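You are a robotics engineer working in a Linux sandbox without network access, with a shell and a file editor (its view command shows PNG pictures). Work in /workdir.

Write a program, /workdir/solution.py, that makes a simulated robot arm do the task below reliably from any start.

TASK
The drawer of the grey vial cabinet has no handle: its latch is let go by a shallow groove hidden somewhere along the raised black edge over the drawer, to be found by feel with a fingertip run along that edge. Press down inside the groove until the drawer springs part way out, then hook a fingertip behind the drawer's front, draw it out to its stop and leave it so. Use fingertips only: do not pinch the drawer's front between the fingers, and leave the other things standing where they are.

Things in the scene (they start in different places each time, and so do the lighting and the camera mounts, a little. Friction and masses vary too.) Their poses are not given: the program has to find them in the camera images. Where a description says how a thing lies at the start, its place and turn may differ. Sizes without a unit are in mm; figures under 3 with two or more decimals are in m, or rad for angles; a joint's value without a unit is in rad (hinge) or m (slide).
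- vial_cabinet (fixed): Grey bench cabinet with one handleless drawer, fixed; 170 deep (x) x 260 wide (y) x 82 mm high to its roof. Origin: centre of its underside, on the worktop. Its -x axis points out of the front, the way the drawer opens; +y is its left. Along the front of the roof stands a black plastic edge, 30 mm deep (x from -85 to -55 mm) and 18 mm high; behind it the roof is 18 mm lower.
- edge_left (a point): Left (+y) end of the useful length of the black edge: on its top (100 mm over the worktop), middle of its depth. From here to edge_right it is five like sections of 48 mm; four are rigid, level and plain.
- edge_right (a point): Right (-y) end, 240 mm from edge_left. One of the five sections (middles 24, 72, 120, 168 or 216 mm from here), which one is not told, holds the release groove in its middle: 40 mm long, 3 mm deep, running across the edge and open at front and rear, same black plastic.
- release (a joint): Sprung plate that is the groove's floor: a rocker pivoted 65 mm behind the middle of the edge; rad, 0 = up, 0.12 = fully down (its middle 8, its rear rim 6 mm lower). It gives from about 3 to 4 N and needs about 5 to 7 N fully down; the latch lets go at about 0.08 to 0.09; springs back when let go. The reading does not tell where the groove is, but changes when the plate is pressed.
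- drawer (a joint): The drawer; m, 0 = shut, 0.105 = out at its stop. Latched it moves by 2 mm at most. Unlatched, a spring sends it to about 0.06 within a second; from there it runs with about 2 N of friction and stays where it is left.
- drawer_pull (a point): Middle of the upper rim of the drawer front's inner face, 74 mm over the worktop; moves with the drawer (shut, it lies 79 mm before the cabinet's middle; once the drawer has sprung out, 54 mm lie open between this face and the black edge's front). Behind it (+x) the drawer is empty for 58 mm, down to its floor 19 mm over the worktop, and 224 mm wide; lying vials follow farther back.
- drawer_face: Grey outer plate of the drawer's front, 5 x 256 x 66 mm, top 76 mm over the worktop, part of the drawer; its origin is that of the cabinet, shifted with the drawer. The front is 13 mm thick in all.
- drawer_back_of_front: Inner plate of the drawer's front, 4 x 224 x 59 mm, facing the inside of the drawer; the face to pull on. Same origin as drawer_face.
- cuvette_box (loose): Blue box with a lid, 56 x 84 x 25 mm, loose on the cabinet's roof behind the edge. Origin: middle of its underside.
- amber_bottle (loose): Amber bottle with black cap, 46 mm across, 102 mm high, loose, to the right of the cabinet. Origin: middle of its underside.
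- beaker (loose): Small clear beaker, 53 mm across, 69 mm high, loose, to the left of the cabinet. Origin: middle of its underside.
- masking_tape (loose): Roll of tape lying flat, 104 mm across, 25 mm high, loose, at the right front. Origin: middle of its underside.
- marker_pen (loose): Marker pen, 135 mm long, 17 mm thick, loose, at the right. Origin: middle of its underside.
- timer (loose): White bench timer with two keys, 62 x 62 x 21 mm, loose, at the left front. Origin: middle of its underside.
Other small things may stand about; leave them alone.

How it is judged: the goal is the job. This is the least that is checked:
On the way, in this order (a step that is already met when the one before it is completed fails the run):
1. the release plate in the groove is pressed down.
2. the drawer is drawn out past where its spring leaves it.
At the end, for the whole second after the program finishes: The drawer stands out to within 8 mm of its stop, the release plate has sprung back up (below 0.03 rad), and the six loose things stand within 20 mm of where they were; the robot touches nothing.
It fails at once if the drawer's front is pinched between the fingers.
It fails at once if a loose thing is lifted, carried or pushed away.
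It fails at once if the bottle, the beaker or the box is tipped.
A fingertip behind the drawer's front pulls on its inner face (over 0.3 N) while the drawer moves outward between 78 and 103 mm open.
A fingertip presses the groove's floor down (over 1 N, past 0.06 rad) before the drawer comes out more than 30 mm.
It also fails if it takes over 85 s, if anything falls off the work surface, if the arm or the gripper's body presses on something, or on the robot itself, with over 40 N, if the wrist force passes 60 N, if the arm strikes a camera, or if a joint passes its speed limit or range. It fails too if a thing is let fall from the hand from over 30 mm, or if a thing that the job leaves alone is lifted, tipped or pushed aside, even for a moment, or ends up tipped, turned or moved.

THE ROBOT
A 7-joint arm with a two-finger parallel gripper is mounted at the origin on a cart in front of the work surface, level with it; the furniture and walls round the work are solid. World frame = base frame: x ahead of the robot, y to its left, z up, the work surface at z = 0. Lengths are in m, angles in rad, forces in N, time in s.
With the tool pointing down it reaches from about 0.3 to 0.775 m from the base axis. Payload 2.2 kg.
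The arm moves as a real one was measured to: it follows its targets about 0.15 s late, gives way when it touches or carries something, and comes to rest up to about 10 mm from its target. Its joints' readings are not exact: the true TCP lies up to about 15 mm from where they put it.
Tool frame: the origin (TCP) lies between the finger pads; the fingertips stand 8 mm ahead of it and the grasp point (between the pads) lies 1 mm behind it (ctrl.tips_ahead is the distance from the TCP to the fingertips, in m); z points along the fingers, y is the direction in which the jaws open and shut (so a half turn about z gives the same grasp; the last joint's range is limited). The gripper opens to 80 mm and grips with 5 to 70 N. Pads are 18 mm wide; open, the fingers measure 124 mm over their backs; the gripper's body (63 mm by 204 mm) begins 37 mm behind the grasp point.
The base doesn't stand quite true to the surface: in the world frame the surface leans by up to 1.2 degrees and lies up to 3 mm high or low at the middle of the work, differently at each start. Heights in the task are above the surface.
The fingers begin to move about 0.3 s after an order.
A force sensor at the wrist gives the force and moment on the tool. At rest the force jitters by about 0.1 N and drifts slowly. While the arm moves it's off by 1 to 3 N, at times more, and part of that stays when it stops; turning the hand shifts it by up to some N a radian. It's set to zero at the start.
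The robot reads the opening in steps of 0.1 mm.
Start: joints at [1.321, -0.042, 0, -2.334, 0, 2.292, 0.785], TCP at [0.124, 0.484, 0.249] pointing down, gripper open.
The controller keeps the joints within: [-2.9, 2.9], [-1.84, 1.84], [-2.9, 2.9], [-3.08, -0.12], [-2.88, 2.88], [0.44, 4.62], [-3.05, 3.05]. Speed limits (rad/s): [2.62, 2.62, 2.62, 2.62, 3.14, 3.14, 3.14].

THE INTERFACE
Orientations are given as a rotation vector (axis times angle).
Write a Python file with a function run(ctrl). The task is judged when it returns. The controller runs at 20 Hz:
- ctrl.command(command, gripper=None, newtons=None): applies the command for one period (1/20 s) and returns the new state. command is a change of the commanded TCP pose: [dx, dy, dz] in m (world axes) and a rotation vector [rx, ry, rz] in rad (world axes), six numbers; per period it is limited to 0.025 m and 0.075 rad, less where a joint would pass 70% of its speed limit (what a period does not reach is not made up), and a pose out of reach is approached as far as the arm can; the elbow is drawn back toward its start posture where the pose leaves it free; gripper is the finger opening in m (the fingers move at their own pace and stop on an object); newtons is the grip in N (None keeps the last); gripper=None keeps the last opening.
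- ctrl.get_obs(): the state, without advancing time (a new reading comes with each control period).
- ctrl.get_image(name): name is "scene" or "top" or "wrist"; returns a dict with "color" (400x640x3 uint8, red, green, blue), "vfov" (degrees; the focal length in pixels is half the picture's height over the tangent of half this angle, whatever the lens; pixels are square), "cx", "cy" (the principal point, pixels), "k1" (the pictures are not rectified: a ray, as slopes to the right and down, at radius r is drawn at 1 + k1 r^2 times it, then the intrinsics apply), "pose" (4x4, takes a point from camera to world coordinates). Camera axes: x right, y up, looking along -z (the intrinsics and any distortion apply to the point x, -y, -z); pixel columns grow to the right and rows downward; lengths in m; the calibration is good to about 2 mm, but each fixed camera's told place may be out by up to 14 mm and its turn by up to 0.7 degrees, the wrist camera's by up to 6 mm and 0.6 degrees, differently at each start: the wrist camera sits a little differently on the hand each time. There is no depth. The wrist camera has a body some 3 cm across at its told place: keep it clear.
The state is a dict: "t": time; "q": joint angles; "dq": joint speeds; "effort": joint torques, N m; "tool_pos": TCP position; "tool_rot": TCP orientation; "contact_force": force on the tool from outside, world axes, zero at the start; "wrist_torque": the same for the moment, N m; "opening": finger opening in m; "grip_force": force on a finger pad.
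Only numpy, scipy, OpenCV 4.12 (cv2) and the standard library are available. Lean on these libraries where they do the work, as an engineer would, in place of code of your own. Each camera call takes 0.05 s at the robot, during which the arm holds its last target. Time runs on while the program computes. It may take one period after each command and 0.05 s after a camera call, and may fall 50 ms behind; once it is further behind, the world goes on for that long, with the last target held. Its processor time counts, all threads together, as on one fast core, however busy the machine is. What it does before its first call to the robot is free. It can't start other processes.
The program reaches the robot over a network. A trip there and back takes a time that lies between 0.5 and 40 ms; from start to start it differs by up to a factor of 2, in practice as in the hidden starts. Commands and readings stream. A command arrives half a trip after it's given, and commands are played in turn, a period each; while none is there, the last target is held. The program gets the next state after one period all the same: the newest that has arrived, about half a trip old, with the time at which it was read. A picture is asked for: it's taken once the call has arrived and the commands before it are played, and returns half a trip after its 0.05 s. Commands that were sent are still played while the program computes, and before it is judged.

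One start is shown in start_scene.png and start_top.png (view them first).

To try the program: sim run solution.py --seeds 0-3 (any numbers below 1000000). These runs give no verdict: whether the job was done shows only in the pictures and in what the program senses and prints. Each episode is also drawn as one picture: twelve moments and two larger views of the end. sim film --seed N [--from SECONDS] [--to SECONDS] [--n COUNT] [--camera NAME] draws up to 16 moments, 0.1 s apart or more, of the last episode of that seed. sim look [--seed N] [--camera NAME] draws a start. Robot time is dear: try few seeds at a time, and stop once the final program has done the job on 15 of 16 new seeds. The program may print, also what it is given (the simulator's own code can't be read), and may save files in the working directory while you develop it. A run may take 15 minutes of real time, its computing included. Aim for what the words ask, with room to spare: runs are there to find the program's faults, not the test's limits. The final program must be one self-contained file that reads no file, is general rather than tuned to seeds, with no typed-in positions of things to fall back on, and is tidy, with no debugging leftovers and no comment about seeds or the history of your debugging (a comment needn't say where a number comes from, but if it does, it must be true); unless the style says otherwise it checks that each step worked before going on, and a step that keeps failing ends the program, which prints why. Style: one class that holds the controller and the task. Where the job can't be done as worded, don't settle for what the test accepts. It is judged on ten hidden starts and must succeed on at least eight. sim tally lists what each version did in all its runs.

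View /workdir/start_scene.png

View /workdir/start_top.png

```bash
cd /workdir; ls -la; sim --help; sim run --help; sim look --help; sim film --help; nproc
```

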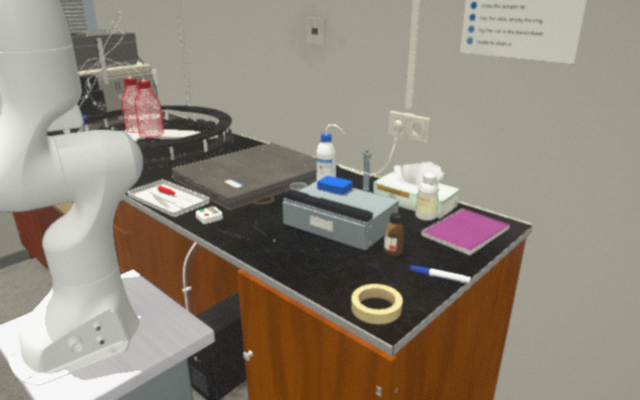

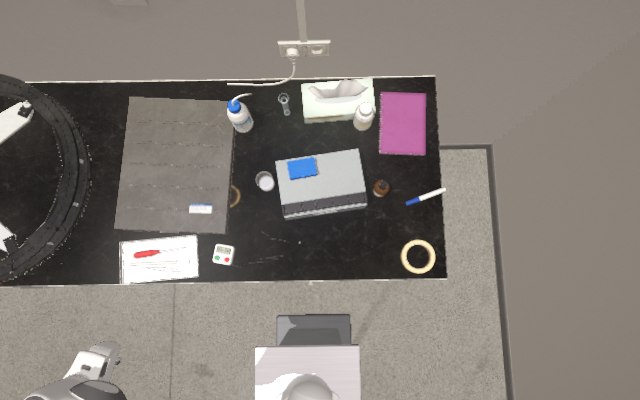

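```text
total 708
drwxr-xr-x  3 agent agent   4096 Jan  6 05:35 .
drwxr-xr-x 23 root  root    4096 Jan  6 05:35 ..
drwxr-xr-x  2 agent agent   4096 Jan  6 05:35 pics
-rw-r--r--  1 agent agent 383134 Jan  1  1970 start_scene.png
-rw-r--r--  1 agent agent 326915 Jan  1  1970 start_top.png
usage: sim [-h] {run,look,film,tally} ...

positional arguments:
  {run,look,film,tally}

options:
  -h, --help            show this help message and exit
usage: sim run [-h] [--seeds SEEDS] [--film] program

positional arguments:
  program

options:
  -h, --help     show this help message and exit
  --seeds SEEDS
  --film
usage: sim look [-h] [--seed SEED] [--camera CAMERA]

options:
  -h, --help       show this help message and exit
  --seed SEED
  --camera CAMERA
usage: sim film [-h] [--seed SEED] [--from START] [--to STOP] [--n N]
                [--camera CAMERA]

options:
  -h, --help       show this help message and exit
  --seed SEED
  --from START
  --to STOP
  --n N
  --camera CAMERA
4
```

```bash
cd /workdir; mkdir -p dev; cat > dev/grab.py <<'E'
import numpy as np, pickle, time
def run(ctrl):
    d={n:ctrl.get_image(n) for n in ("scene","top","wrist")}
    d['obs']=ctrl.get_obs()
    np.set_printoptions(precision=4,suppress=True)
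    for n in ("scene","top","wrist"): print(n,{k:v for k,v in d[n].items() if k!='color'})
    print(d['obs'],ctrl.tips_ahead,[a for a in dir(ctrl) if a[0]!='_'])
    pickle.dump(d,open('/workdir/dev/g_%d.pkl'%int(abs(d['top']['pose'][0,3])*1e7),'wb'))
E
sim run dev/grab.py --seeds 0-7 > dev/grab.log; head -70 dev/grab.log; ls dev pics
```

```text
seed 0: ran (1.57 s)
  peaks (forces smoothed over 0.04 s; joint_speed as a share of its limit): {'wrist_N': 0.03, 'joint_speed': 0.0}
  printed:
    scene {'vfov': 45.28784044416588, 'cx': 329.2676856101537, 'cy': 203.08792878569196, 'k1': -0.02706158226349981, 'pose': array([[ 0.6627,  0.3308, -0.6718, -0.2423],
           [-0.7475,  0.2387, -0.6198, -0.8237],
           [-0.0447,  0.913 ,  0.4055,  0.5818],
           [ 0.    ,  0.    ,  0.    ,  1.    ]])}
    top {'vfov': 49.11664423570881, 'cx': 319.8543310737556, 'cy': 200.9680887469494, 'k1': 0.029097079088645266, 'pose': array([[-0.0031,  0.9861, -0.1661,  0.3772],
           [-1.    , -0.0046, -0.0088, -0.0533],
           [-0.0095,  0.1661,  0.9861,  1.3881],
           [ 0.    ,  0.    ,  0.    ,  1.    ]])}
    wrist {'vfov': 71.0537832001036, 'cx': 319.75926283188, 'cy': 198.96940015766842, 'k1': -0.034639389415442104, 'pose': array([[ 0.9688,  0.2313,  0.0891,  0.1309],
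           [-0.2479,  0.9046,  0.3467,  0.5616],
           [-0.0005, -0.3579,  0.9337,  0.3314],
           [ 0.    ,  0.    ,  0.    ,  1.    ]])}
    {'t': 0.25, 'q': array([ 1.3209, -0.0424,  0.0001, -2.3365, -0.    ,  2.2924,  0.7854]), 'dq': array([ 0.0008, -0.0001,  0.0004,  0.0001, -0.0008,  0.0001, -0.    ]), 'effort': array([ -0.0746, -27.2592,  -0.1284,  20.9678,   0.4543,   2.3695,
             0.0435]), 'tool_pos': array([0.1234, 0.4837, 0.2486]), 'tool_rot': array([ 2.4801,  1.9268, -0.002 ]), 'contact_force': array([-0.0764, -0.1206,  0.017 ]), 'wrist_torque': array([-0.0077,  0.0091,  0.0028]), 'grip_force': 0.0, 'opening': 0.08054599999999999} 0.008 ['MotionError', 'command', 'get_image', 'get_obs', 'tips_ahead']
seed 1: ran (1.56 s)
  peaks (forces smoothed over 0.04 s; joint_speed as a share of its limit): {'wrist_N': 0.04, 'joint_speed': 0.0}
  printed:
    scene {'vfov': 45.28784044416588, 'cx': 329.2676856101537, 'cy': 203.08792878569196, 'k1': -0.02706158226349981, 'pose': array([[ 0.6709,  0.3217, -0.6682, -0.2131],
           [-0.7414,  0.2718, -0.6135, -0.7958],
           [-0.0157,  0.907 ,  0.4208,  0.5963],
           [ 0.    ,  0.    ,  0.    ,  1.    ]])}
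    top {'vfov': 49.11664423570881, 'cx': 319.8543310737556, 'cy': 200.9680887469494, 'k1': 0.029097079088645266, 'pose': array([[-0.0188,  0.9918, -0.1265,  0.3894],
           [-0.9998, -0.0187,  0.0025, -0.044 ],
           [ 0.0001,  0.1265,  0.992 ,  1.3777],
           [ 0.    ,  0.    ,  0.    ,  1.    ]])}
    wrist {'vfov': 71.0537832001036, 'cx': 319.75926283188, 'cy': 198.96940015766842, 'k1': -0.034639389415442104, 'pose': array([[ 0.9688,  0.2313,  0.0891,  0.1309],
           [-0.2479,  0.9046,  0.3467,  0.5616],
           [-0.0005, -0.3579,  0.9337,  0.3314],
           [ 0.    ,  0.    ,  0.    ,  1.    ]])}
    {'t': 0.2417, 'q': array([ 1.3209, -0.0424,  0.0001, -2.3364, -0.    ,  2.2924,  0.7854]), 'dq': array([ 0.    , -0.0003,  0.0008,  0.0004,  0.    ,  0.0005,  0.0001]), 'effort': array([ -0.4289, -26.9111,  -0.4701,  21.151 ,   0.4784,   2.3959,
             0.0407]), 'tool_pos': array([0.1234, 0.4837, 0.2486]), 'tool_rot': array([ 2.4801,  1.9268, -0.002 ]), 'contact_force': array([0.0724, 0.0731, 0.0484]), 'wrist_torque': array([ 0.0023, -0.0061,  0.0063]), 'grip_force': 0.0, 'opening': 0.08054599999999999} 0.008 ['MotionError', 'command', 'get_image', 'get_obs', 'tips_ahead']
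seed 2: ran (1.55 s)
  peaks (forces smoothed over 0.04 s; joint_speed as a share of its limit): {'wrist_N': 0.03, 'joint_speed': 0.0}
  printed:
    scene {'vfov': 45.28784044416588, 'cx': 329.2676856101537, 'cy': 203.08792878569196, 'k1': -0.02706158226349981, 'pose': array([[ 0.6726,  0.3047, -0.6744, -0.2517],
           [-0.74  ,  0.2652, -0.6181, -0.819 ],
           [-0.0095,  0.9148,  0.4038,  0.5739],
           [ 0.    ,  0.    ,  0.    ,  1.    ]])}
    top {'vfov': 49.11664423570881, 'cx': 319.8543310737556, 'cy': 200.9680887469494, 'k1': 0.029097079088645266, 'pose': array([[-0.0303,  0.9851, -0.1695,  0.3549],
           [-0.9993, -0.0339, -0.0182, -0.0764],
           [-0.0237,  0.1689,  0.9854,  1.4107],
           [ 0.    ,  0.    ,  0.    ,  1.    ]])}
    wrist {'vfov': 71.0537832001036, 'cx': 319.75926283188, 'cy': 198.96940015766842, 'k1': -0.034639389415442104, 'pose': array([[ 0.9688,  0.2313,  0.0891,  0.1309],
           [-0.2479,  0.9046,  0.3467,  0.5616],
           [-0.0005, -0.3579,  0.9337,  0.3314],
           [ 0.    ,  0.    ,  0.    ,  1.    ]])}
    {'t': 0.2333, 'q': array([ 1.3209, -0.0424,  0.0001, -2.3365, -0.    ,  2.2924,  0.7854]), 'dq': array([ 0.0006, -0.001 , -0.0003,  0.0005, -0.0009,  0.0009,  0.0002]), 'effort': array([  0.0101, -27.3568,  -0.0384,  20.9253,   0.4592,   2.3639,
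             0.0461]), 'tool_pos': array([0.1234, 0.4836, 0.2486]), 'tool_rot': array([ 2.4801,  1.9268, -0.002 ]), 'contact_force': array([-0.07  , -0.0197, -0.1151]), 'wrist_torque': array([0.0022, 0.0169, 0.0036]), 'grip_force': 0.0, 'opening': 0.08054599999999999} 0.008 ['MotionError', 'command', 'get_image', 'get_obs', 'tips_ahead']
seed 3: ran (1.57 s)
  peaks (forces smoothed over 0.04 s; joint_speed as a share of its limit): {'wrist_N': 0.05, 'joint_speed': 0.0}
  printed:
    scene {'vfov': 45.28784044416588, 'cx': 329.2676856101537, 'cy': 203.08792878569196, 'k1': -0.02706158226349981, 'pose': array([[ 0.6922,  0.2625, -0.6723, -0.2491],
           [-0.7208,  0.2987, -0.6254, -0.8009],
           [ 0.0367,  0.9175,  0.396 ,  0.5698],
           [ 0.    ,  0.    ,  0.    ,  1.    ]])}
    top {'vfov': 49.11664423570881, 'cx': 319.8543310737556, 'cy': 200.9680887469494, 'k1': 0.029097079088645266, 'pose': array([[-0.012 ,  0.9855, -0.1695,  0.3463],
           [-0.9999, -0.0129, -0.004 , -0.0649],
           [-0.0061,  0.1694,  0.9855,  1.3987],
           [ 0.    ,  0.    ,  0.    ,  1.    ]])}
    wrist {'vfov': 71.0537832001036, 'cx': 319.75926283188, 'cy': 198.96940015766842, 'k1': -0.034639389415442104, 'pose': array([[ 0.9688,  0.2313,  0.0891,  0.1309],
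           [-0.2479,  0.9046,  0.3467,  0.5616],
           [-0.0005, -0.3579,  0.9337,  0.3314],
           [ 0.    ,  0.    ,  0.    ,  1.    ]])}
    {'t': 0.25, 'q': array([ 1.3209, -0.0424,  0.0001, -2.3364, -0.    ,  2.2924,  0.7854]), 'dq': array([-0.0006, -0.    ,  0.001 ,  0.0002, -0.    ,  0.0007, -0.0017]), 'effort': array([  0.4749, -27.2626,   0.4586,  20.97  ,   0.4574,   2.3606,
             0.0437]), 'tool_pos': array([0.1234, 0.4837, 0.2486]), 'tool_rot': array([ 2.4801,  1.9268, -0.002 ]), 'contact_force': array([-0.0968,  0.0062, -0.1155]), 'wrist_torque': array([ 0.0043,  0.0117, -0.004 ]), 'grip_force': 0.0, 'opening': 0.08054599999999999} 0.008 ['MotionError', 'command', 'get_image', 'get_obs', 'tips_ahead']
seed 4: ran (1.54 s)
  peaks (forces smoothed over 0.04 s; joint_speed as a share of its limit): {'wrist_N': 0.03, 'joint_speed': 0.0}
dev:
g_3463400.pkl
g_3478557.pkl
g_3530123.pkl
g_3548923.pkl
g_3716709.pkl
g_3771720.pkl
g_3864937.pkl
g_3893589.pkl
grab.log
grab.py

pics:
```

```bash
cd /workdir; cat > dev/m.py <<'E'
import pickle,glob,cv2,numpy as np
T=[];S=[]
for f in sorted(glob.glob('dev/g_*.pkl')):
    d=pickle.load(open(f,'rb'))
    T.append(cv2.resize(d['top']['color'][90:290,210:450],None,fx=2,fy=2,interpolation=cv2.INTER_CUBIC))
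    S.append(cv2.resize(d['scene']['color'][140:290,220:460],None,fx=2,fy=2,interpolation=cv2.INTER_CUBIC))
im=np.vstack([np.hstack(T[:4]),np.hstack(T[4:]),np.hstack(S[:4]),np.hstack(S[4:])])
cv2.imwrite('dev/m.png',im[...,::-1]); cv2.imwrite('dev/w.png',d['wrist']['color'][...,::-1])
E
python3 dev/m.py
```

View /workdir/dev/m.png

View /workdir/dev/w.png

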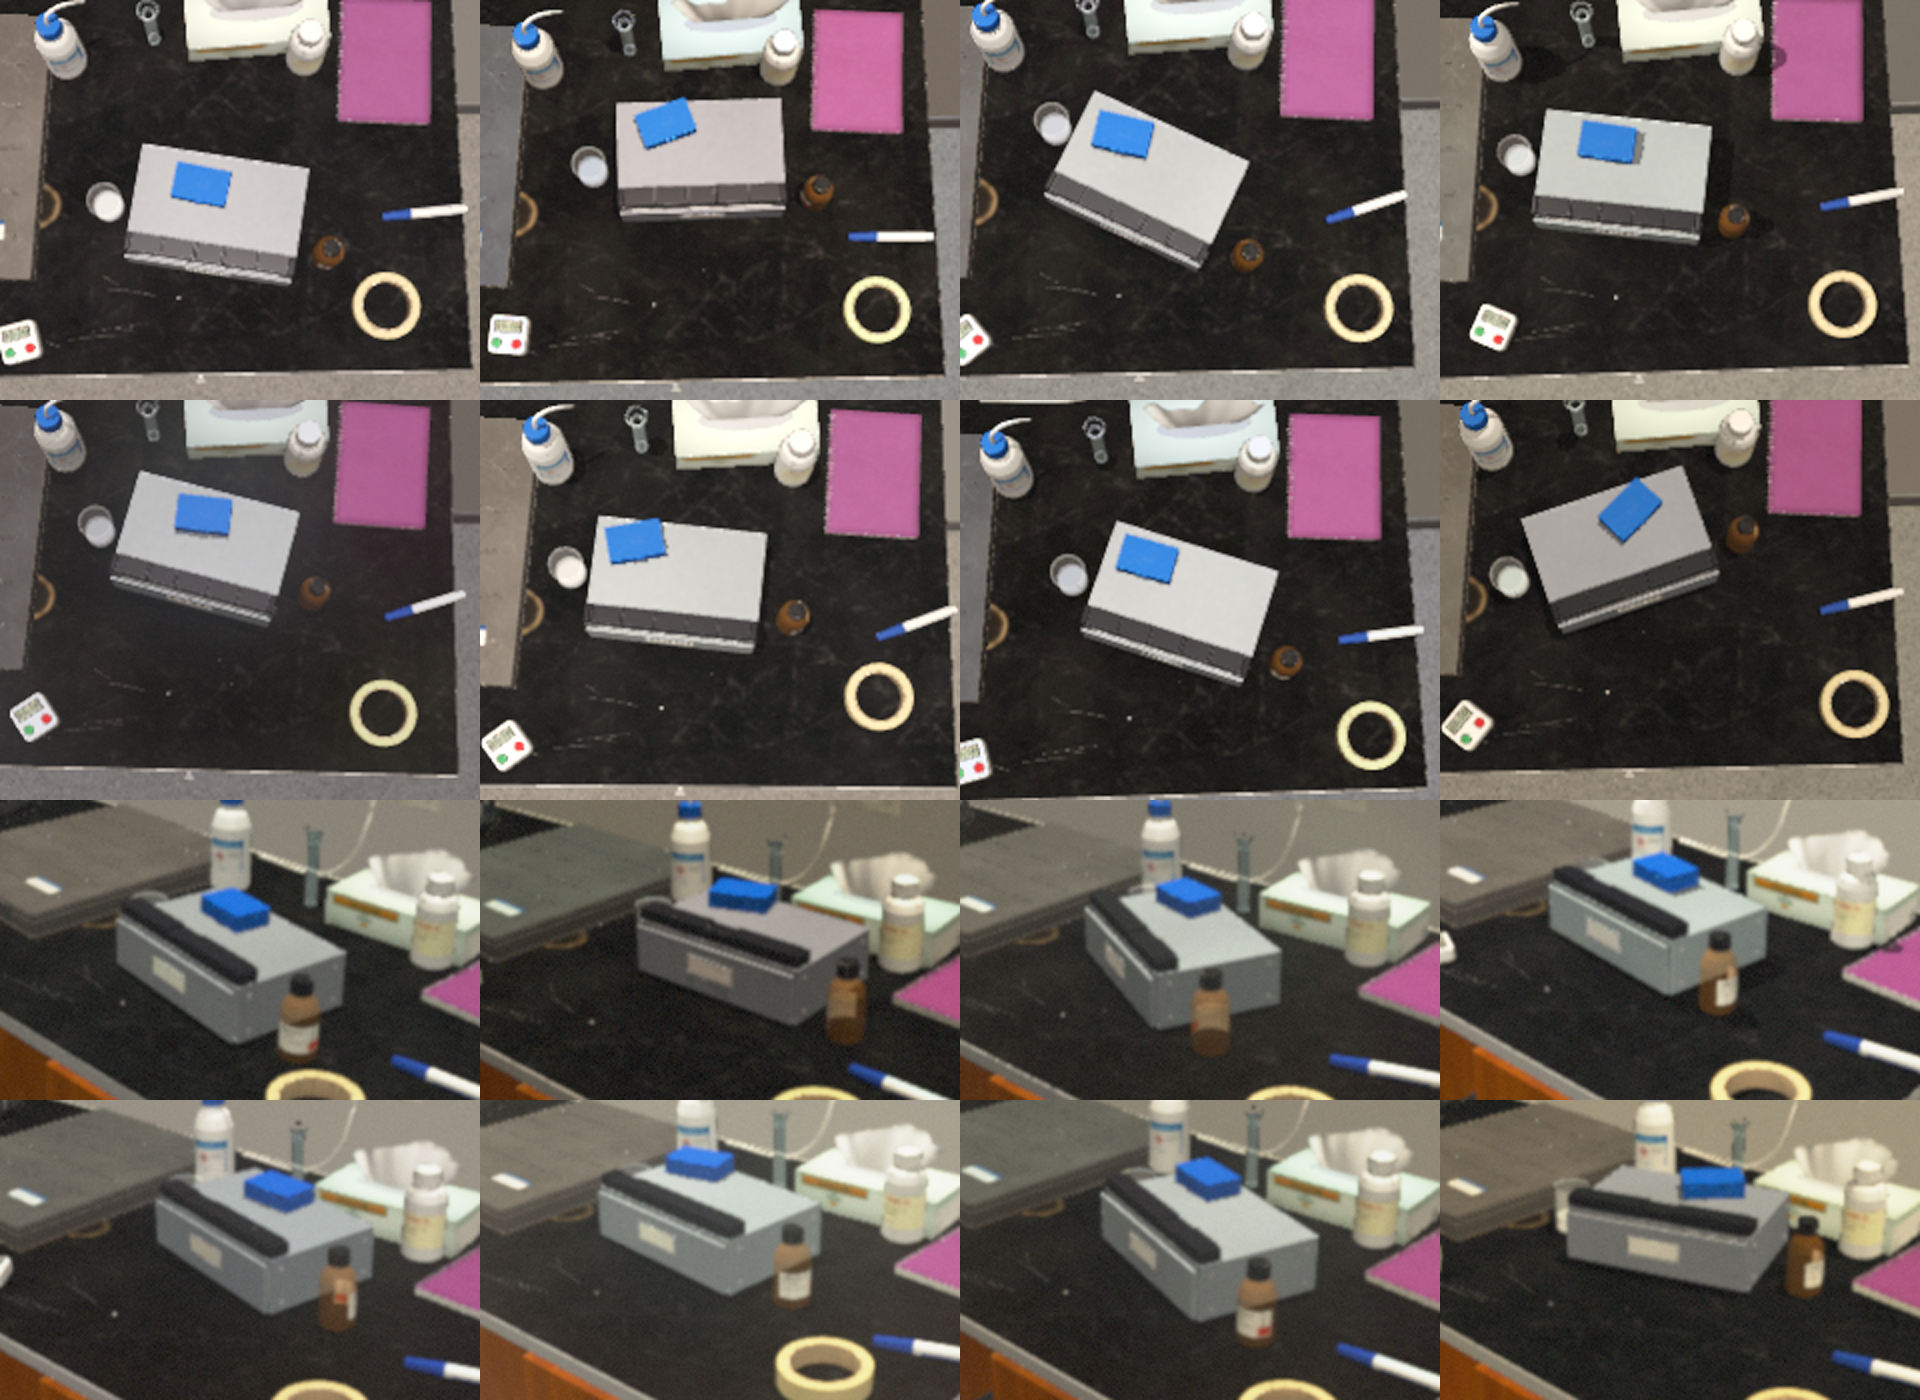

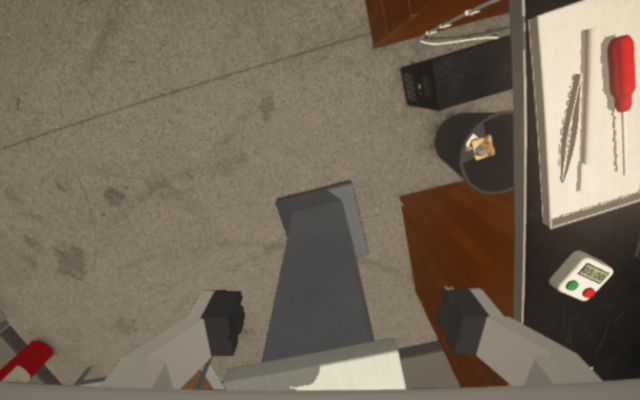

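```bash
cd /workdir; cat > dev/base.py <<'E'
import cv2, numpy as np, pickle
from scipy.spatial.transform import Rotation as Rot
np.set_printoptions(precision=4,suppress=True,linewidth=150)
def project(img,pts):
    T=img['pose']; c=(np.asarray(pts)-T[:3,3])@T[:3,:3]
    s=np.stack([c[...,0],-c[...,1]],-1)/-c[...,2:]
    f=img['color'].shape[0]/2/np.tan(np.radians(img['vfov'])/2)
    return s*(1+img['k1']*(s**2).sum(-1,keepdims=True))*f+[img['cx'],img['cy']]
def coarse(img):
    cell=.004
    xs=np.arange(.25,1.0,cell); ys=np.arange(-.55,.55,cell)
    X,Y=np.meshgrid(xs,ys,indexing='ij')
    uv=project(img,np.dstack([X,Y,X*0+.082])).astype('f4')
    plan=cv2.remap(img['color'].max(2),uv,None,cv2.INTER_LINEAR).astype('f4')
    n=44; a=np.arange(-n,n+1)*cell; A,B=np.meshgrid(a,a,indexing='ij'); best=[]
    for yaw in np.radians(np.arange(-60,61,3)):
        u=A*np.cos(yaw)+B*np.sin(yaw); v=-A*np.sin(yaw)+B*np.cos(yaw)
        d=np.maximum(abs(u-.015)-.07,abs(v)-.13)
        r=cv2.matchTemplate(plan,(d<0).astype('f4'),cv2.TM_CCOEFF_NORMED,mask=(d<.02).astype('f4'))
        _,s,_,(j,i)=cv2.minMaxLoc(np.nan_to_num(r,posinf=0))
        best.append((s,xs[i+n],ys[j+n],yaw))
    return max(best)
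def down(yaw): return Rot.from_euler('z',yaw)*Rot.from_euler('x',np.pi)
class A:
    def __init__(s,c):
        s.c=c; s.o=c.get_obs(); s.p=s.o['tool_pos'].copy(); s.R=Rot.from_rotvec(s.o['tool_rot']); s.log=[]; s.tag=''; s.g=None
    def step(s,p=None,R=None):
        p=s.p if p is None else np.array(p); R=s.R if R is None else R
        s.o=s.c.command(np.r_[p-s.p,(R*s.R.inv()).as_rotvec()],gripper=s.g); s.p=p; s.R=R
        s.log.append(dict(s.o,cmd=p.copy(),tag=s.tag))
    def wait(s,t):
        for _ in range(int(t*20)): s.step()
    def move(s,p,R=None,v=.25):
        R=s.R if R is None else R; p0,R0=s.p,s.R; w=(R*R0.inv()).as_rotvec()
        n=int(20*max(np.linalg.norm(p-p0)/v,np.linalg.norm(w)/.7,.6))
        for k in range(1,n+1):
            u=.5-.5*np.cos(np.pi*k/n); s.step(p0+u*(p-p0),Rot.from_rotvec(u*w)*R0)
E
cat > dev/t.py <<'E'
from base import *
import glob,time
for f in sorted(glob.glob('dev/g_*.pkl')):
    d=pickle.load(open(f,'rb')); t=time.process_time(); print(np.array(coarse(d['top'])),time.process_time()-t)
E
python3 dev/t.py
cat dev/base.py - > dev/e1.py <<'E'
def run(c):
    top=c.get_image('top'); sc,x,y,yaw=coarse(top); a=A(c); print(sc,x,y,yaw)
    W=lambda p: Rot.from_euler('z',yaw).apply(p)+[x,y,0]
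    ims=[]
    def snap():
        a.wait(.6); ims.append(dict(c.get_image('wrist'),obs=a.o)); print(a.o['t'],a.p-a.o['tool_pos'],(a.R*Rot.from_rotvec(a.o['tool_rot']).inv()).as_rotvec(),a.o['contact_force'])
    a.move(W([-.04,0,.27]),down(yaw)); snap()
    a.move(W([-.05,0,.2])); snap()
    a.g=0; a.move(W([-.07,0,.14])); a.wait(1);snap()
    a.move(W([-.07,0.1,.13])); snap()
    a.tag='touch'; f0=a.o['contact_force']
    for k in range(150):
        a.step(a.p-[0,0,.0005])
        if a.o['contact_force'][2]-f0[2]>4: break
    snap()
    a.tag='slide'
    for k in range(200):
        f=a.o['contact_force']-f0
        if np.linalg.norm(f)>15: break
        a.step(a.p+W([0,-.001,0])-W([0,0,0]))
    a.tag='end';snap()
    a.move(a.p+[0,0,.05]); a.move(W([-.08,0,.2])); snap()
    pickle.dump(dict(ims=ims,log=a.log,cab=(x,y,yaw)),open('/workdir/dev/e1_%d.pkl'%int(top['pose'][0,3]*1e7),'wb'))
E
sim run dev/e1.py --seeds 0-1
```

```text
[ 0.9231  0.594  -0.054  -0.1571] 0.36648117000000013
[ 0.9238  0.69   -0.062   0.    ] 0.23555623999999997
[ 0.9119  0.642  -0.03   -0.4712] 0.23665192999999984
[ 0.9302  0.67    0.006  -0.1571] 0.23927156999999988
[ 0.9315  0.698  -0.038  -0.2618] 0.23829864
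[ 0.9332  0.666  -0.006  -0.1047] 0.23565381999999957
[ 0.9401  0.63   -0.062  -0.3665] 0.22343681999999987
[0.9416 0.678  0.014  0.3142] 0.22149417000000016
seed 0: ran (16.82 s, 0.22 s of it while the program computed)
  peaks (forces smoothed over 0.04 s; joint_speed as a share of its limit): {'wrist_N': 19.07, 'joint_speed': 0.25}
  printed:
    0.9331364035606384 0.6660000000000004 -0.005999999999999561 -0.10471975511965978
    3.6417 [ 0.0006 -0.001   0.002 ] [ 0.0025  0.019  -0.0129] [ 0.3413 -0.9214 -0.475 ]
    4.9417 [ 0.0015 -0.0018  0.0045] [-0.0076 -0.0176 -0.0073] [ 0.7897 -0.7228  0.0893]
    7.2333 [ 0.0022 -0.0018  0.0036] [-0.0071 -0.0173 -0.0064] [ 0.7261 -0.5538 -0.0238]
    8.525 [ 0.0054 -0.0018 -0.0012] [-0.0115 -0.0096 -0.0047] [ 0.4689 -0.6486  0.1165]
    11.0667 [ 0.0071 -0.0002 -0.0047] [-0.0055 -0.0185 -0.0048] [-4.9718 -1.4882  7.4502]
    13.5167 [ 0.0013 -0.0226 -0.0046] [-0.011  -0.0177  0.0107] [-3.3064 14.6242  8.4355]
    15.4167 [-0.0033 -0.0012  0.003 ] [-0.0041  0.0064  0.0172] [ 0.4208 -0.9205  0.1182]
seed 1: ran (23.26 s, 0.22 s of it while the program computed)
  peaks (forces smoothed over 0.04 s; joint_speed as a share of its limit): {'wrist_N': 21.19, 'joint_speed': 0.26}
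  printed:
    0.9415645599365234 0.6780000000000004 0.014000000000000457 0.3141592653589793
    3.6833 [ 0.0004 -0.0012  0.0019] [ 0.0021  0.0197 -0.0052] [-0.4936 -0.0174 -0.3723]
    4.975 [ 0.0012 -0.0018  0.0045] [-0.0078 -0.0164 -0.0061] [-0.5623 -0.1871  0.2073]
    7.2583 [ 0.0019 -0.0019  0.0037] [-0.0077 -0.016  -0.0066] [-0.612   0.0028  0.0345]
    8.5417 [-0.0014 -0.0027  0.0038] [-0.0098 -0.0219 -0.0037] [-0.6235  0.0006 -0.0868]
    11.2833 [ 0.0034 -0.0014 -0.0055] [-0.0068 -0.0191 -0.0051] [-1.6422  0.3085  3.9741]
    19.9667 [ 0.0093 -0.0243 -0.0026] [-0.0141 -0.0017  0.0075] [-6.5091 16.0986  2.8427]
    21.8583 [-0.0029 -0.0038  0.0025] [-0.0158  0.0059 -0.0082] [-0.5188  0.0896  0.2147]
seed 0 drawn, picture: /workdir/pics/film_10_0.png
seed 1 drawn, picture: /workdir/pics/film_10_1.png
2 run
```

```bash
cd /workdir; python3 -c "import matplotlib; print(1)"; cat > dev/v.py <<'E'
from base import *
import glob
rows=[]
for f in sorted(glob.glob('dev/e1_*.pkl')):
    d=pickle.load(open(f,'rb')); I=[i['color'] for i in d['ims']]
    rows+=[np.hstack(I[:3]),np.hstack([I[4],I[5],I[6]])]
    x,y,yaw=d['cab']; R=Rot.from_euler('z',-yaw)
    for l in [l for l in d['log'] if l['tag'] in('touch','slide')][::3]:
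        print(l['tag'],'%.2f'%l['t'],(R.apply(l['cmd']-[x,y,0])*1e3).round(1),(R.apply(l['tool_pos']-[x,y,0])*1e3).round(1),R.apply(l['contact_force']).round(1))
cv2.imwrite('dev/m.png',np.vstack(rows)[...,::-1])
E
python3 dev/v.py
```

View /workdir/dev/m.png

```text
touch 8.67 [-70.  100.  129.5] [-75.5 101.2 131.2] [ 0.6 -0.8 -0.1]
touch 8.82 [-70. 100. 128.] [-75.5 101.1 131.2] [ 0.6 -0.7 -0.1]
touch 8.97 [-70.  100.  126.5] [-75.7 101.1 130.6] [ 0.5 -1.2  0.5]
touch 9.12 [-70. 100. 125.] [-76.2 100.9 129. ] [ 0.5 -1.   0.1]
touch 9.27 [-70.  100.  123.5] [-76.7 100.7 127.4] [ 1.1 -0.7  0.1]
touch 9.42 [-70. 100. 122.] [-77.1 100.6 126. ] [ 0.8 -0.7  0.2]
touch 9.57 [-70.  100.  120.5] [-77.1 100.5 124.7] [ 1.  -0.8  0.1]
touch 9.72 [-70. 100. 119.] [-77.1 100.5 123.1] [ 0.5 -0.9 -0.1]
touch 9.87 [-70.  100.  117.5] [-77.1 100.4 121.6] [ 0.7 -0.9 -0.1]
touch 10.02 [-70. 100. 116.] [-77.1 100.4 120.1] [ 0.5 -0.6 -0.1]
touch 10.17 [-70.  100.  114.5] [-76.9 100.4 119.4] [-0.7 -0.8  2.5]
touch 10.32 [-70. 100. 113.] [-77.  100.4 119.3] [-0.5 -1.1  2.9]
touch 10.47 [-70.  100.  111.5] [-77.  100.4 119.2] [-0.3 -0.7  4.3]
touch 10.62 [-70.  100.  111.5] [-76.9  99.6 118.1] [ 1.3 -1.4  0.6]
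touch 10.77 [-70.  100.  111.5] [-77.1  99.5 116.2] [-4.9 -2.4  7.8]
touch 10.92 [-70.  100.  111.5] [-77.1  99.5 116.2] [-4.7 -2.1  7.5]
touch 11.07 [-70.  100.  111.5] [-77.1  99.5 116.2] [-4.8 -2.   7.5]
slide 11.32 [-70.   97.  111.5] [-77.1  99.5 116.2] [-5.  -2.2  7.3]
slide 11.47 [-70.   94.  111.5] [-77.1  99.4 116.2] [-5.8 -0.4  7.6]
slide 11.62 [-70.   91.  111.5] [-77.   99.1 116.2] [-6.7  1.8  8.1]
slide 11.77 [-70.   88.  111.5] [-76.9  99.  116.2] [-6.3  3.3  7.7]
slide 11.92 [-70.   85.  111.5] [-75.7  95.6 116.3] [1.  1.5 2.8]
slide 12.07 [-70.   82.  111.5] [-73.9  88.8 116.2] [0.6 0.6 1.8]
slide 12.22 [-70.   79.  111.5] [-73.7  88.1 116.2] [-0.5  3.5  2.7]
slide 12.37 [-70.   76.  111.5] [-73.7  88.  116.2] [-0.7  5.5  3.3]
slide 12.52 [-70.   73.  111.5] [-73.7  87.8 116.2] [-1.4  7.6  4.1]
slide 12.67 [-70.   70.  111.5] [-73.7  87.7 116.1] [-2.4  9.4  5.1]
slide 12.82 [-70.   67.  111.5] [-73.6  87.6 116.1] [-3.2 11.5  6.1]
touch 8.68 [-70.  100.  129.5] [-67.9 102.1 126.2] [-0.5  0.3  0.1]
touch 8.83 [-70. 100. 128.] [-67.9 102.1 126.1] [-0.5  0.1  0.3]
touch 8.98 [-70.  100.  126.5] [-68.5 102.2 125.4] [-0.7  0.1  0.1]
touch 9.13 [-70. 100. 125.] [-69.2 102.2 124.6] [-0.6  0.2  0.2]
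touch 9.28 [-70.  100.  123.5] [-69.8 102.3 123.8] [-0.3  0.2  0.1]
touch 9.43 [-70. 100. 122.] [-70.3 102.3 123.1] [-0.4  0.3  0.1]
touch 9.58 [-70.  100.  120.5] [-70.9 102.4 122.4] [-0.4  0.4  0.4]
touch 9.73 [-70. 100. 119.] [-71.5 102.4 121.7] [-0.3  0.1  0.2]
touch 9.88 [-70.  100.  117.5] [-72.  102.5 120.9] [-0.5  0.1  0.2]
touch 10.03 [-70. 100. 116.] [-72.6 102.5 120.2] [-0.4  0.   0.1]
touch 10.18 [-70.  100.  114.5] [-72.8 102.5 118.8] [-0.3  0.3  0.6]
touch 10.33 [-70. 100. 113.] [-72.8 102.5 117.2] [-0.2 -0.2 -0. ]
touch 10.48 [-70.  100.  111.5] [-72.8 102.4 115.6] [-0.1 -0.1  0.3]
touch 10.63 [-70. 100. 110.] [-72.8 102.4 115. ] [-1.8  0.8  3.5]
touch 10.78 [-70.  100.  109.5] [-72.8 102.4 115. ] [-1.6  1.1  4.1]
touch 10.93 [-70.  100.  109.5] [-72.8 102.4 115. ] [-1.8  0.8  3.9]
touch 11.08 [-70.  100.  109.5] [-72.8 102.4 115. ] [-1.7  1.   4.2]
touch 11.23 [-70.  100.  109.5] [-72.8 102.4 115. ] [-1.6  0.8  4. ]
slide 11.47 [-70.   98.  109.5] [-72.8 102.4 115. ] [-1.4  0.8  3.8]
slide 11.62 [-70.   95.  109.5] [-72.8 102.3 115. ] [-1.5  2.4  3.8]
slide 11.77 [-70.   92.  109.5] [-72.8 102.1 115. ] [-0.7  3.3  3.3]
slide 11.92 [-70.   89.  109.5] [-72.8  98.9 115. ] [-0.2  3.   3.1]
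slide 12.07 [-70.   86.  109.5] [-73.1  95.3 114.9] [0.1 2.5 2.5]
slide 12.22 [-70.   83.  109.5] [-73.4  92.7 114.9] [0.3 2.6 3.1]
slide 12.37 [-70.   80.  109.5] [-73.7  90.1 114.9] [-0.2  2.5  2.5]
slide 12.52 [-70.   77.  109.5] [-74.2  87.3 114.9] [-0.3  3.   3.6]
slide 12.67 [-70.   74.  109.5] [-74.5  84.4 114.9] [-0.1  2.7  3.3]
slide 12.82 [-70.   71.  109.5] [-74.7  81.6 114.9] [-0.2  2.9  2.8]
slide 12.97 [-70.   68.  109.5] [-74.7  78.7 114.9] [-0.3  3.1  3.1]
slide 13.12 [-70.   65.  109.5] [-74.6  75.8 114.9] [-0.3  3.4  3.2]
slide 13.27 [-70.   62.  109.5] [-74.6  72.9 114.9] [0.1 3.4 2.8]
slide 13.42 [-70.   59.  109.5] [-74.5  70.  114.9] [-0.8  2.8  2.7]
slide 13.57 [-70.   56.  109.5] [-74.4  67.1 114.9] [-0.5  2.9  3.2]
slide 13.72 [-70.   53.  109.5] [-74.3  64.1 114.9] [-0.9  3.   2.6]
slide 13.87 [-70.   50.  109.5] [-74.2  61.2 114.9] [-0.2  3.1  2.7]
slide 14.02 [-70.   47.  109.5] [-74.   58.2 114.9] [-0.6  2.8  2.5]
slide 14.17 [-70.   44.  109.5] [-73.9  55.3 114.9] [-0.2  3.   3.9]
slide 14.32 [-70.   41.  109.5] [-73.8  52.3 114.9] [-0.7  3.4  3.1]
slide 14.47 [-70.   38.  109.5] [-73.7  49.3 114.9] [-0.6  4.   2.7]
slide 14.62 [-70.   35.  109.5] [-73.6  46.3 114.8] [-0.4  3.5  3. ]
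slide 14.77 [-70.   32.  109.5] [-73.4  43.3 114.8] [-0.2  3.3  2.8]
slide 14.92 [-70.   29.  109.5] [-73.3  40.3 114.8] [-0.6  3.4  3.1]
slide 15.07 [-70.   26.  109.5] [-73.2  37.3 114.8] [-0.6  3.2  3.4]
slide 15.22 [-70.   23.  109.5] [-73.   34.3 114.8] [-1.   3.2  2.7]
slide 15.37 [-70.   20.  109.5] [-72.9  31.2 114.8] [-0.4  2.4  3.2]
slide 15.52 [-70.   17.  109.5] [-72.8  28.1 114.8] [-0.4  3.3  3.3]
slide 15.67 [-70.   14.  109.5] [-72.6  25.1 114.8] [-0.9  3.2  2.7]
slide 15.82 [-70.   11.  109.5] [-72.5  22.  114.8] [-0.7  2.9  2.6]
slide 15.97 [-70.    8.  109.5] [-72.4  18.9 114.8] [-0.8  2.8  3.6]
slide 16.12 [-70.    5.  109.5] [-72.2  15.9 114.8] [-1.1  2.6  3. ]
slide 16.27 [-70.    2.  109.5] [-72.1  12.9 114.8] [-0.4  3.5  3.3]
slide 16.42 [-70.   -1.  109.5] [-71.9   9.9 114.8] [-0.7  3.   3.1]
slide 16.57 [-70.   -4.  109.5] [-71.8   7.  114.8] [-0.9  2.9  2.9]
slide 16.72 [-70.   -7.  109.5] [-71.6   4.3 114.7] [-0.8  3.8  3.5]
slide 16.87 [-70.  -10.  109.5] [-71.5   1.6 114.6] [-0.5  3.5  3. ]
slide 17.02 [-70.  -13.  109.5] [-71.3  -1.7 114.6] [-0.4  3.1  3.5]
slide 17.17 [-70.  -16.  109.5] [-71.2  -5.2 114.6] [-0.4  3.2  3.3]
slide 17.32 [-70.  -19.  109.5] [-71.1  -8.1 114.5] [-0.6  3.3  3.2]
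slide 17.47 [-70.  -22.  109.5] [-70.9 -10.4 114.5] [-0.4  3.7  3.5]
slide 17.62 [-70.  -25.  109.5] [-70.8 -13.5 114.5] [-0.7  3.7  3.2]
slide 17.77 [-70.  -28.  109.5] [-70.8 -17.1 114.4] [-0.9  3.4  3.4]
slide 17.92 [-70.  -31.  109.5] [-70.7 -20.5 114.3] [0.1 2.3 2.4]
slide 18.07 [-70.  -34.  109.5] [-71.9 -25.6 112. ] [0.1 0.5 0.6]
slide 18.22 [-70.  -37.  109.5] [-71.3 -28.4 112.1] [-0.1  0.1  0.7]
slide 18.37 [-70.  -40.  109.5] [-71.2 -31.4 111.9] [-0.2  0.2  0.4]
slide 18.52 [-70.  -43.  109.5] [-71.2 -32.8 111.9] [-0.2  4.2  1.2]
slide 18.67 [-70.  -46.  109.5] [-71.2 -33.  111.9] [-0.7  5.4  1.1]
slide 18.82 [-70.  -49.  109.5] [-71.2 -33.2 111.9] [-0.8  7.8  1.7]
slide 18.97 [-70.  -52.  109.5] [-71.2 -33.4 112. ] [-0.8 10.1  1.8]
slide 19.12 [-70.  -55.  109.5] [-71.3 -33.5 112. ] [-1.1 12.2  1.9]
slide 19.27 [-70.  -58.  109.5] [-71.3 -33.7 112.1] [-1.  14.1  2.3]
Traceback (most recent call last):
  File "<string>", line 1, in <module>
    import matplotlib; print(1)
    ^^^^^^^^^^^^^^^^^
ModuleNotFoundError: No module named 'matplotlib'
```

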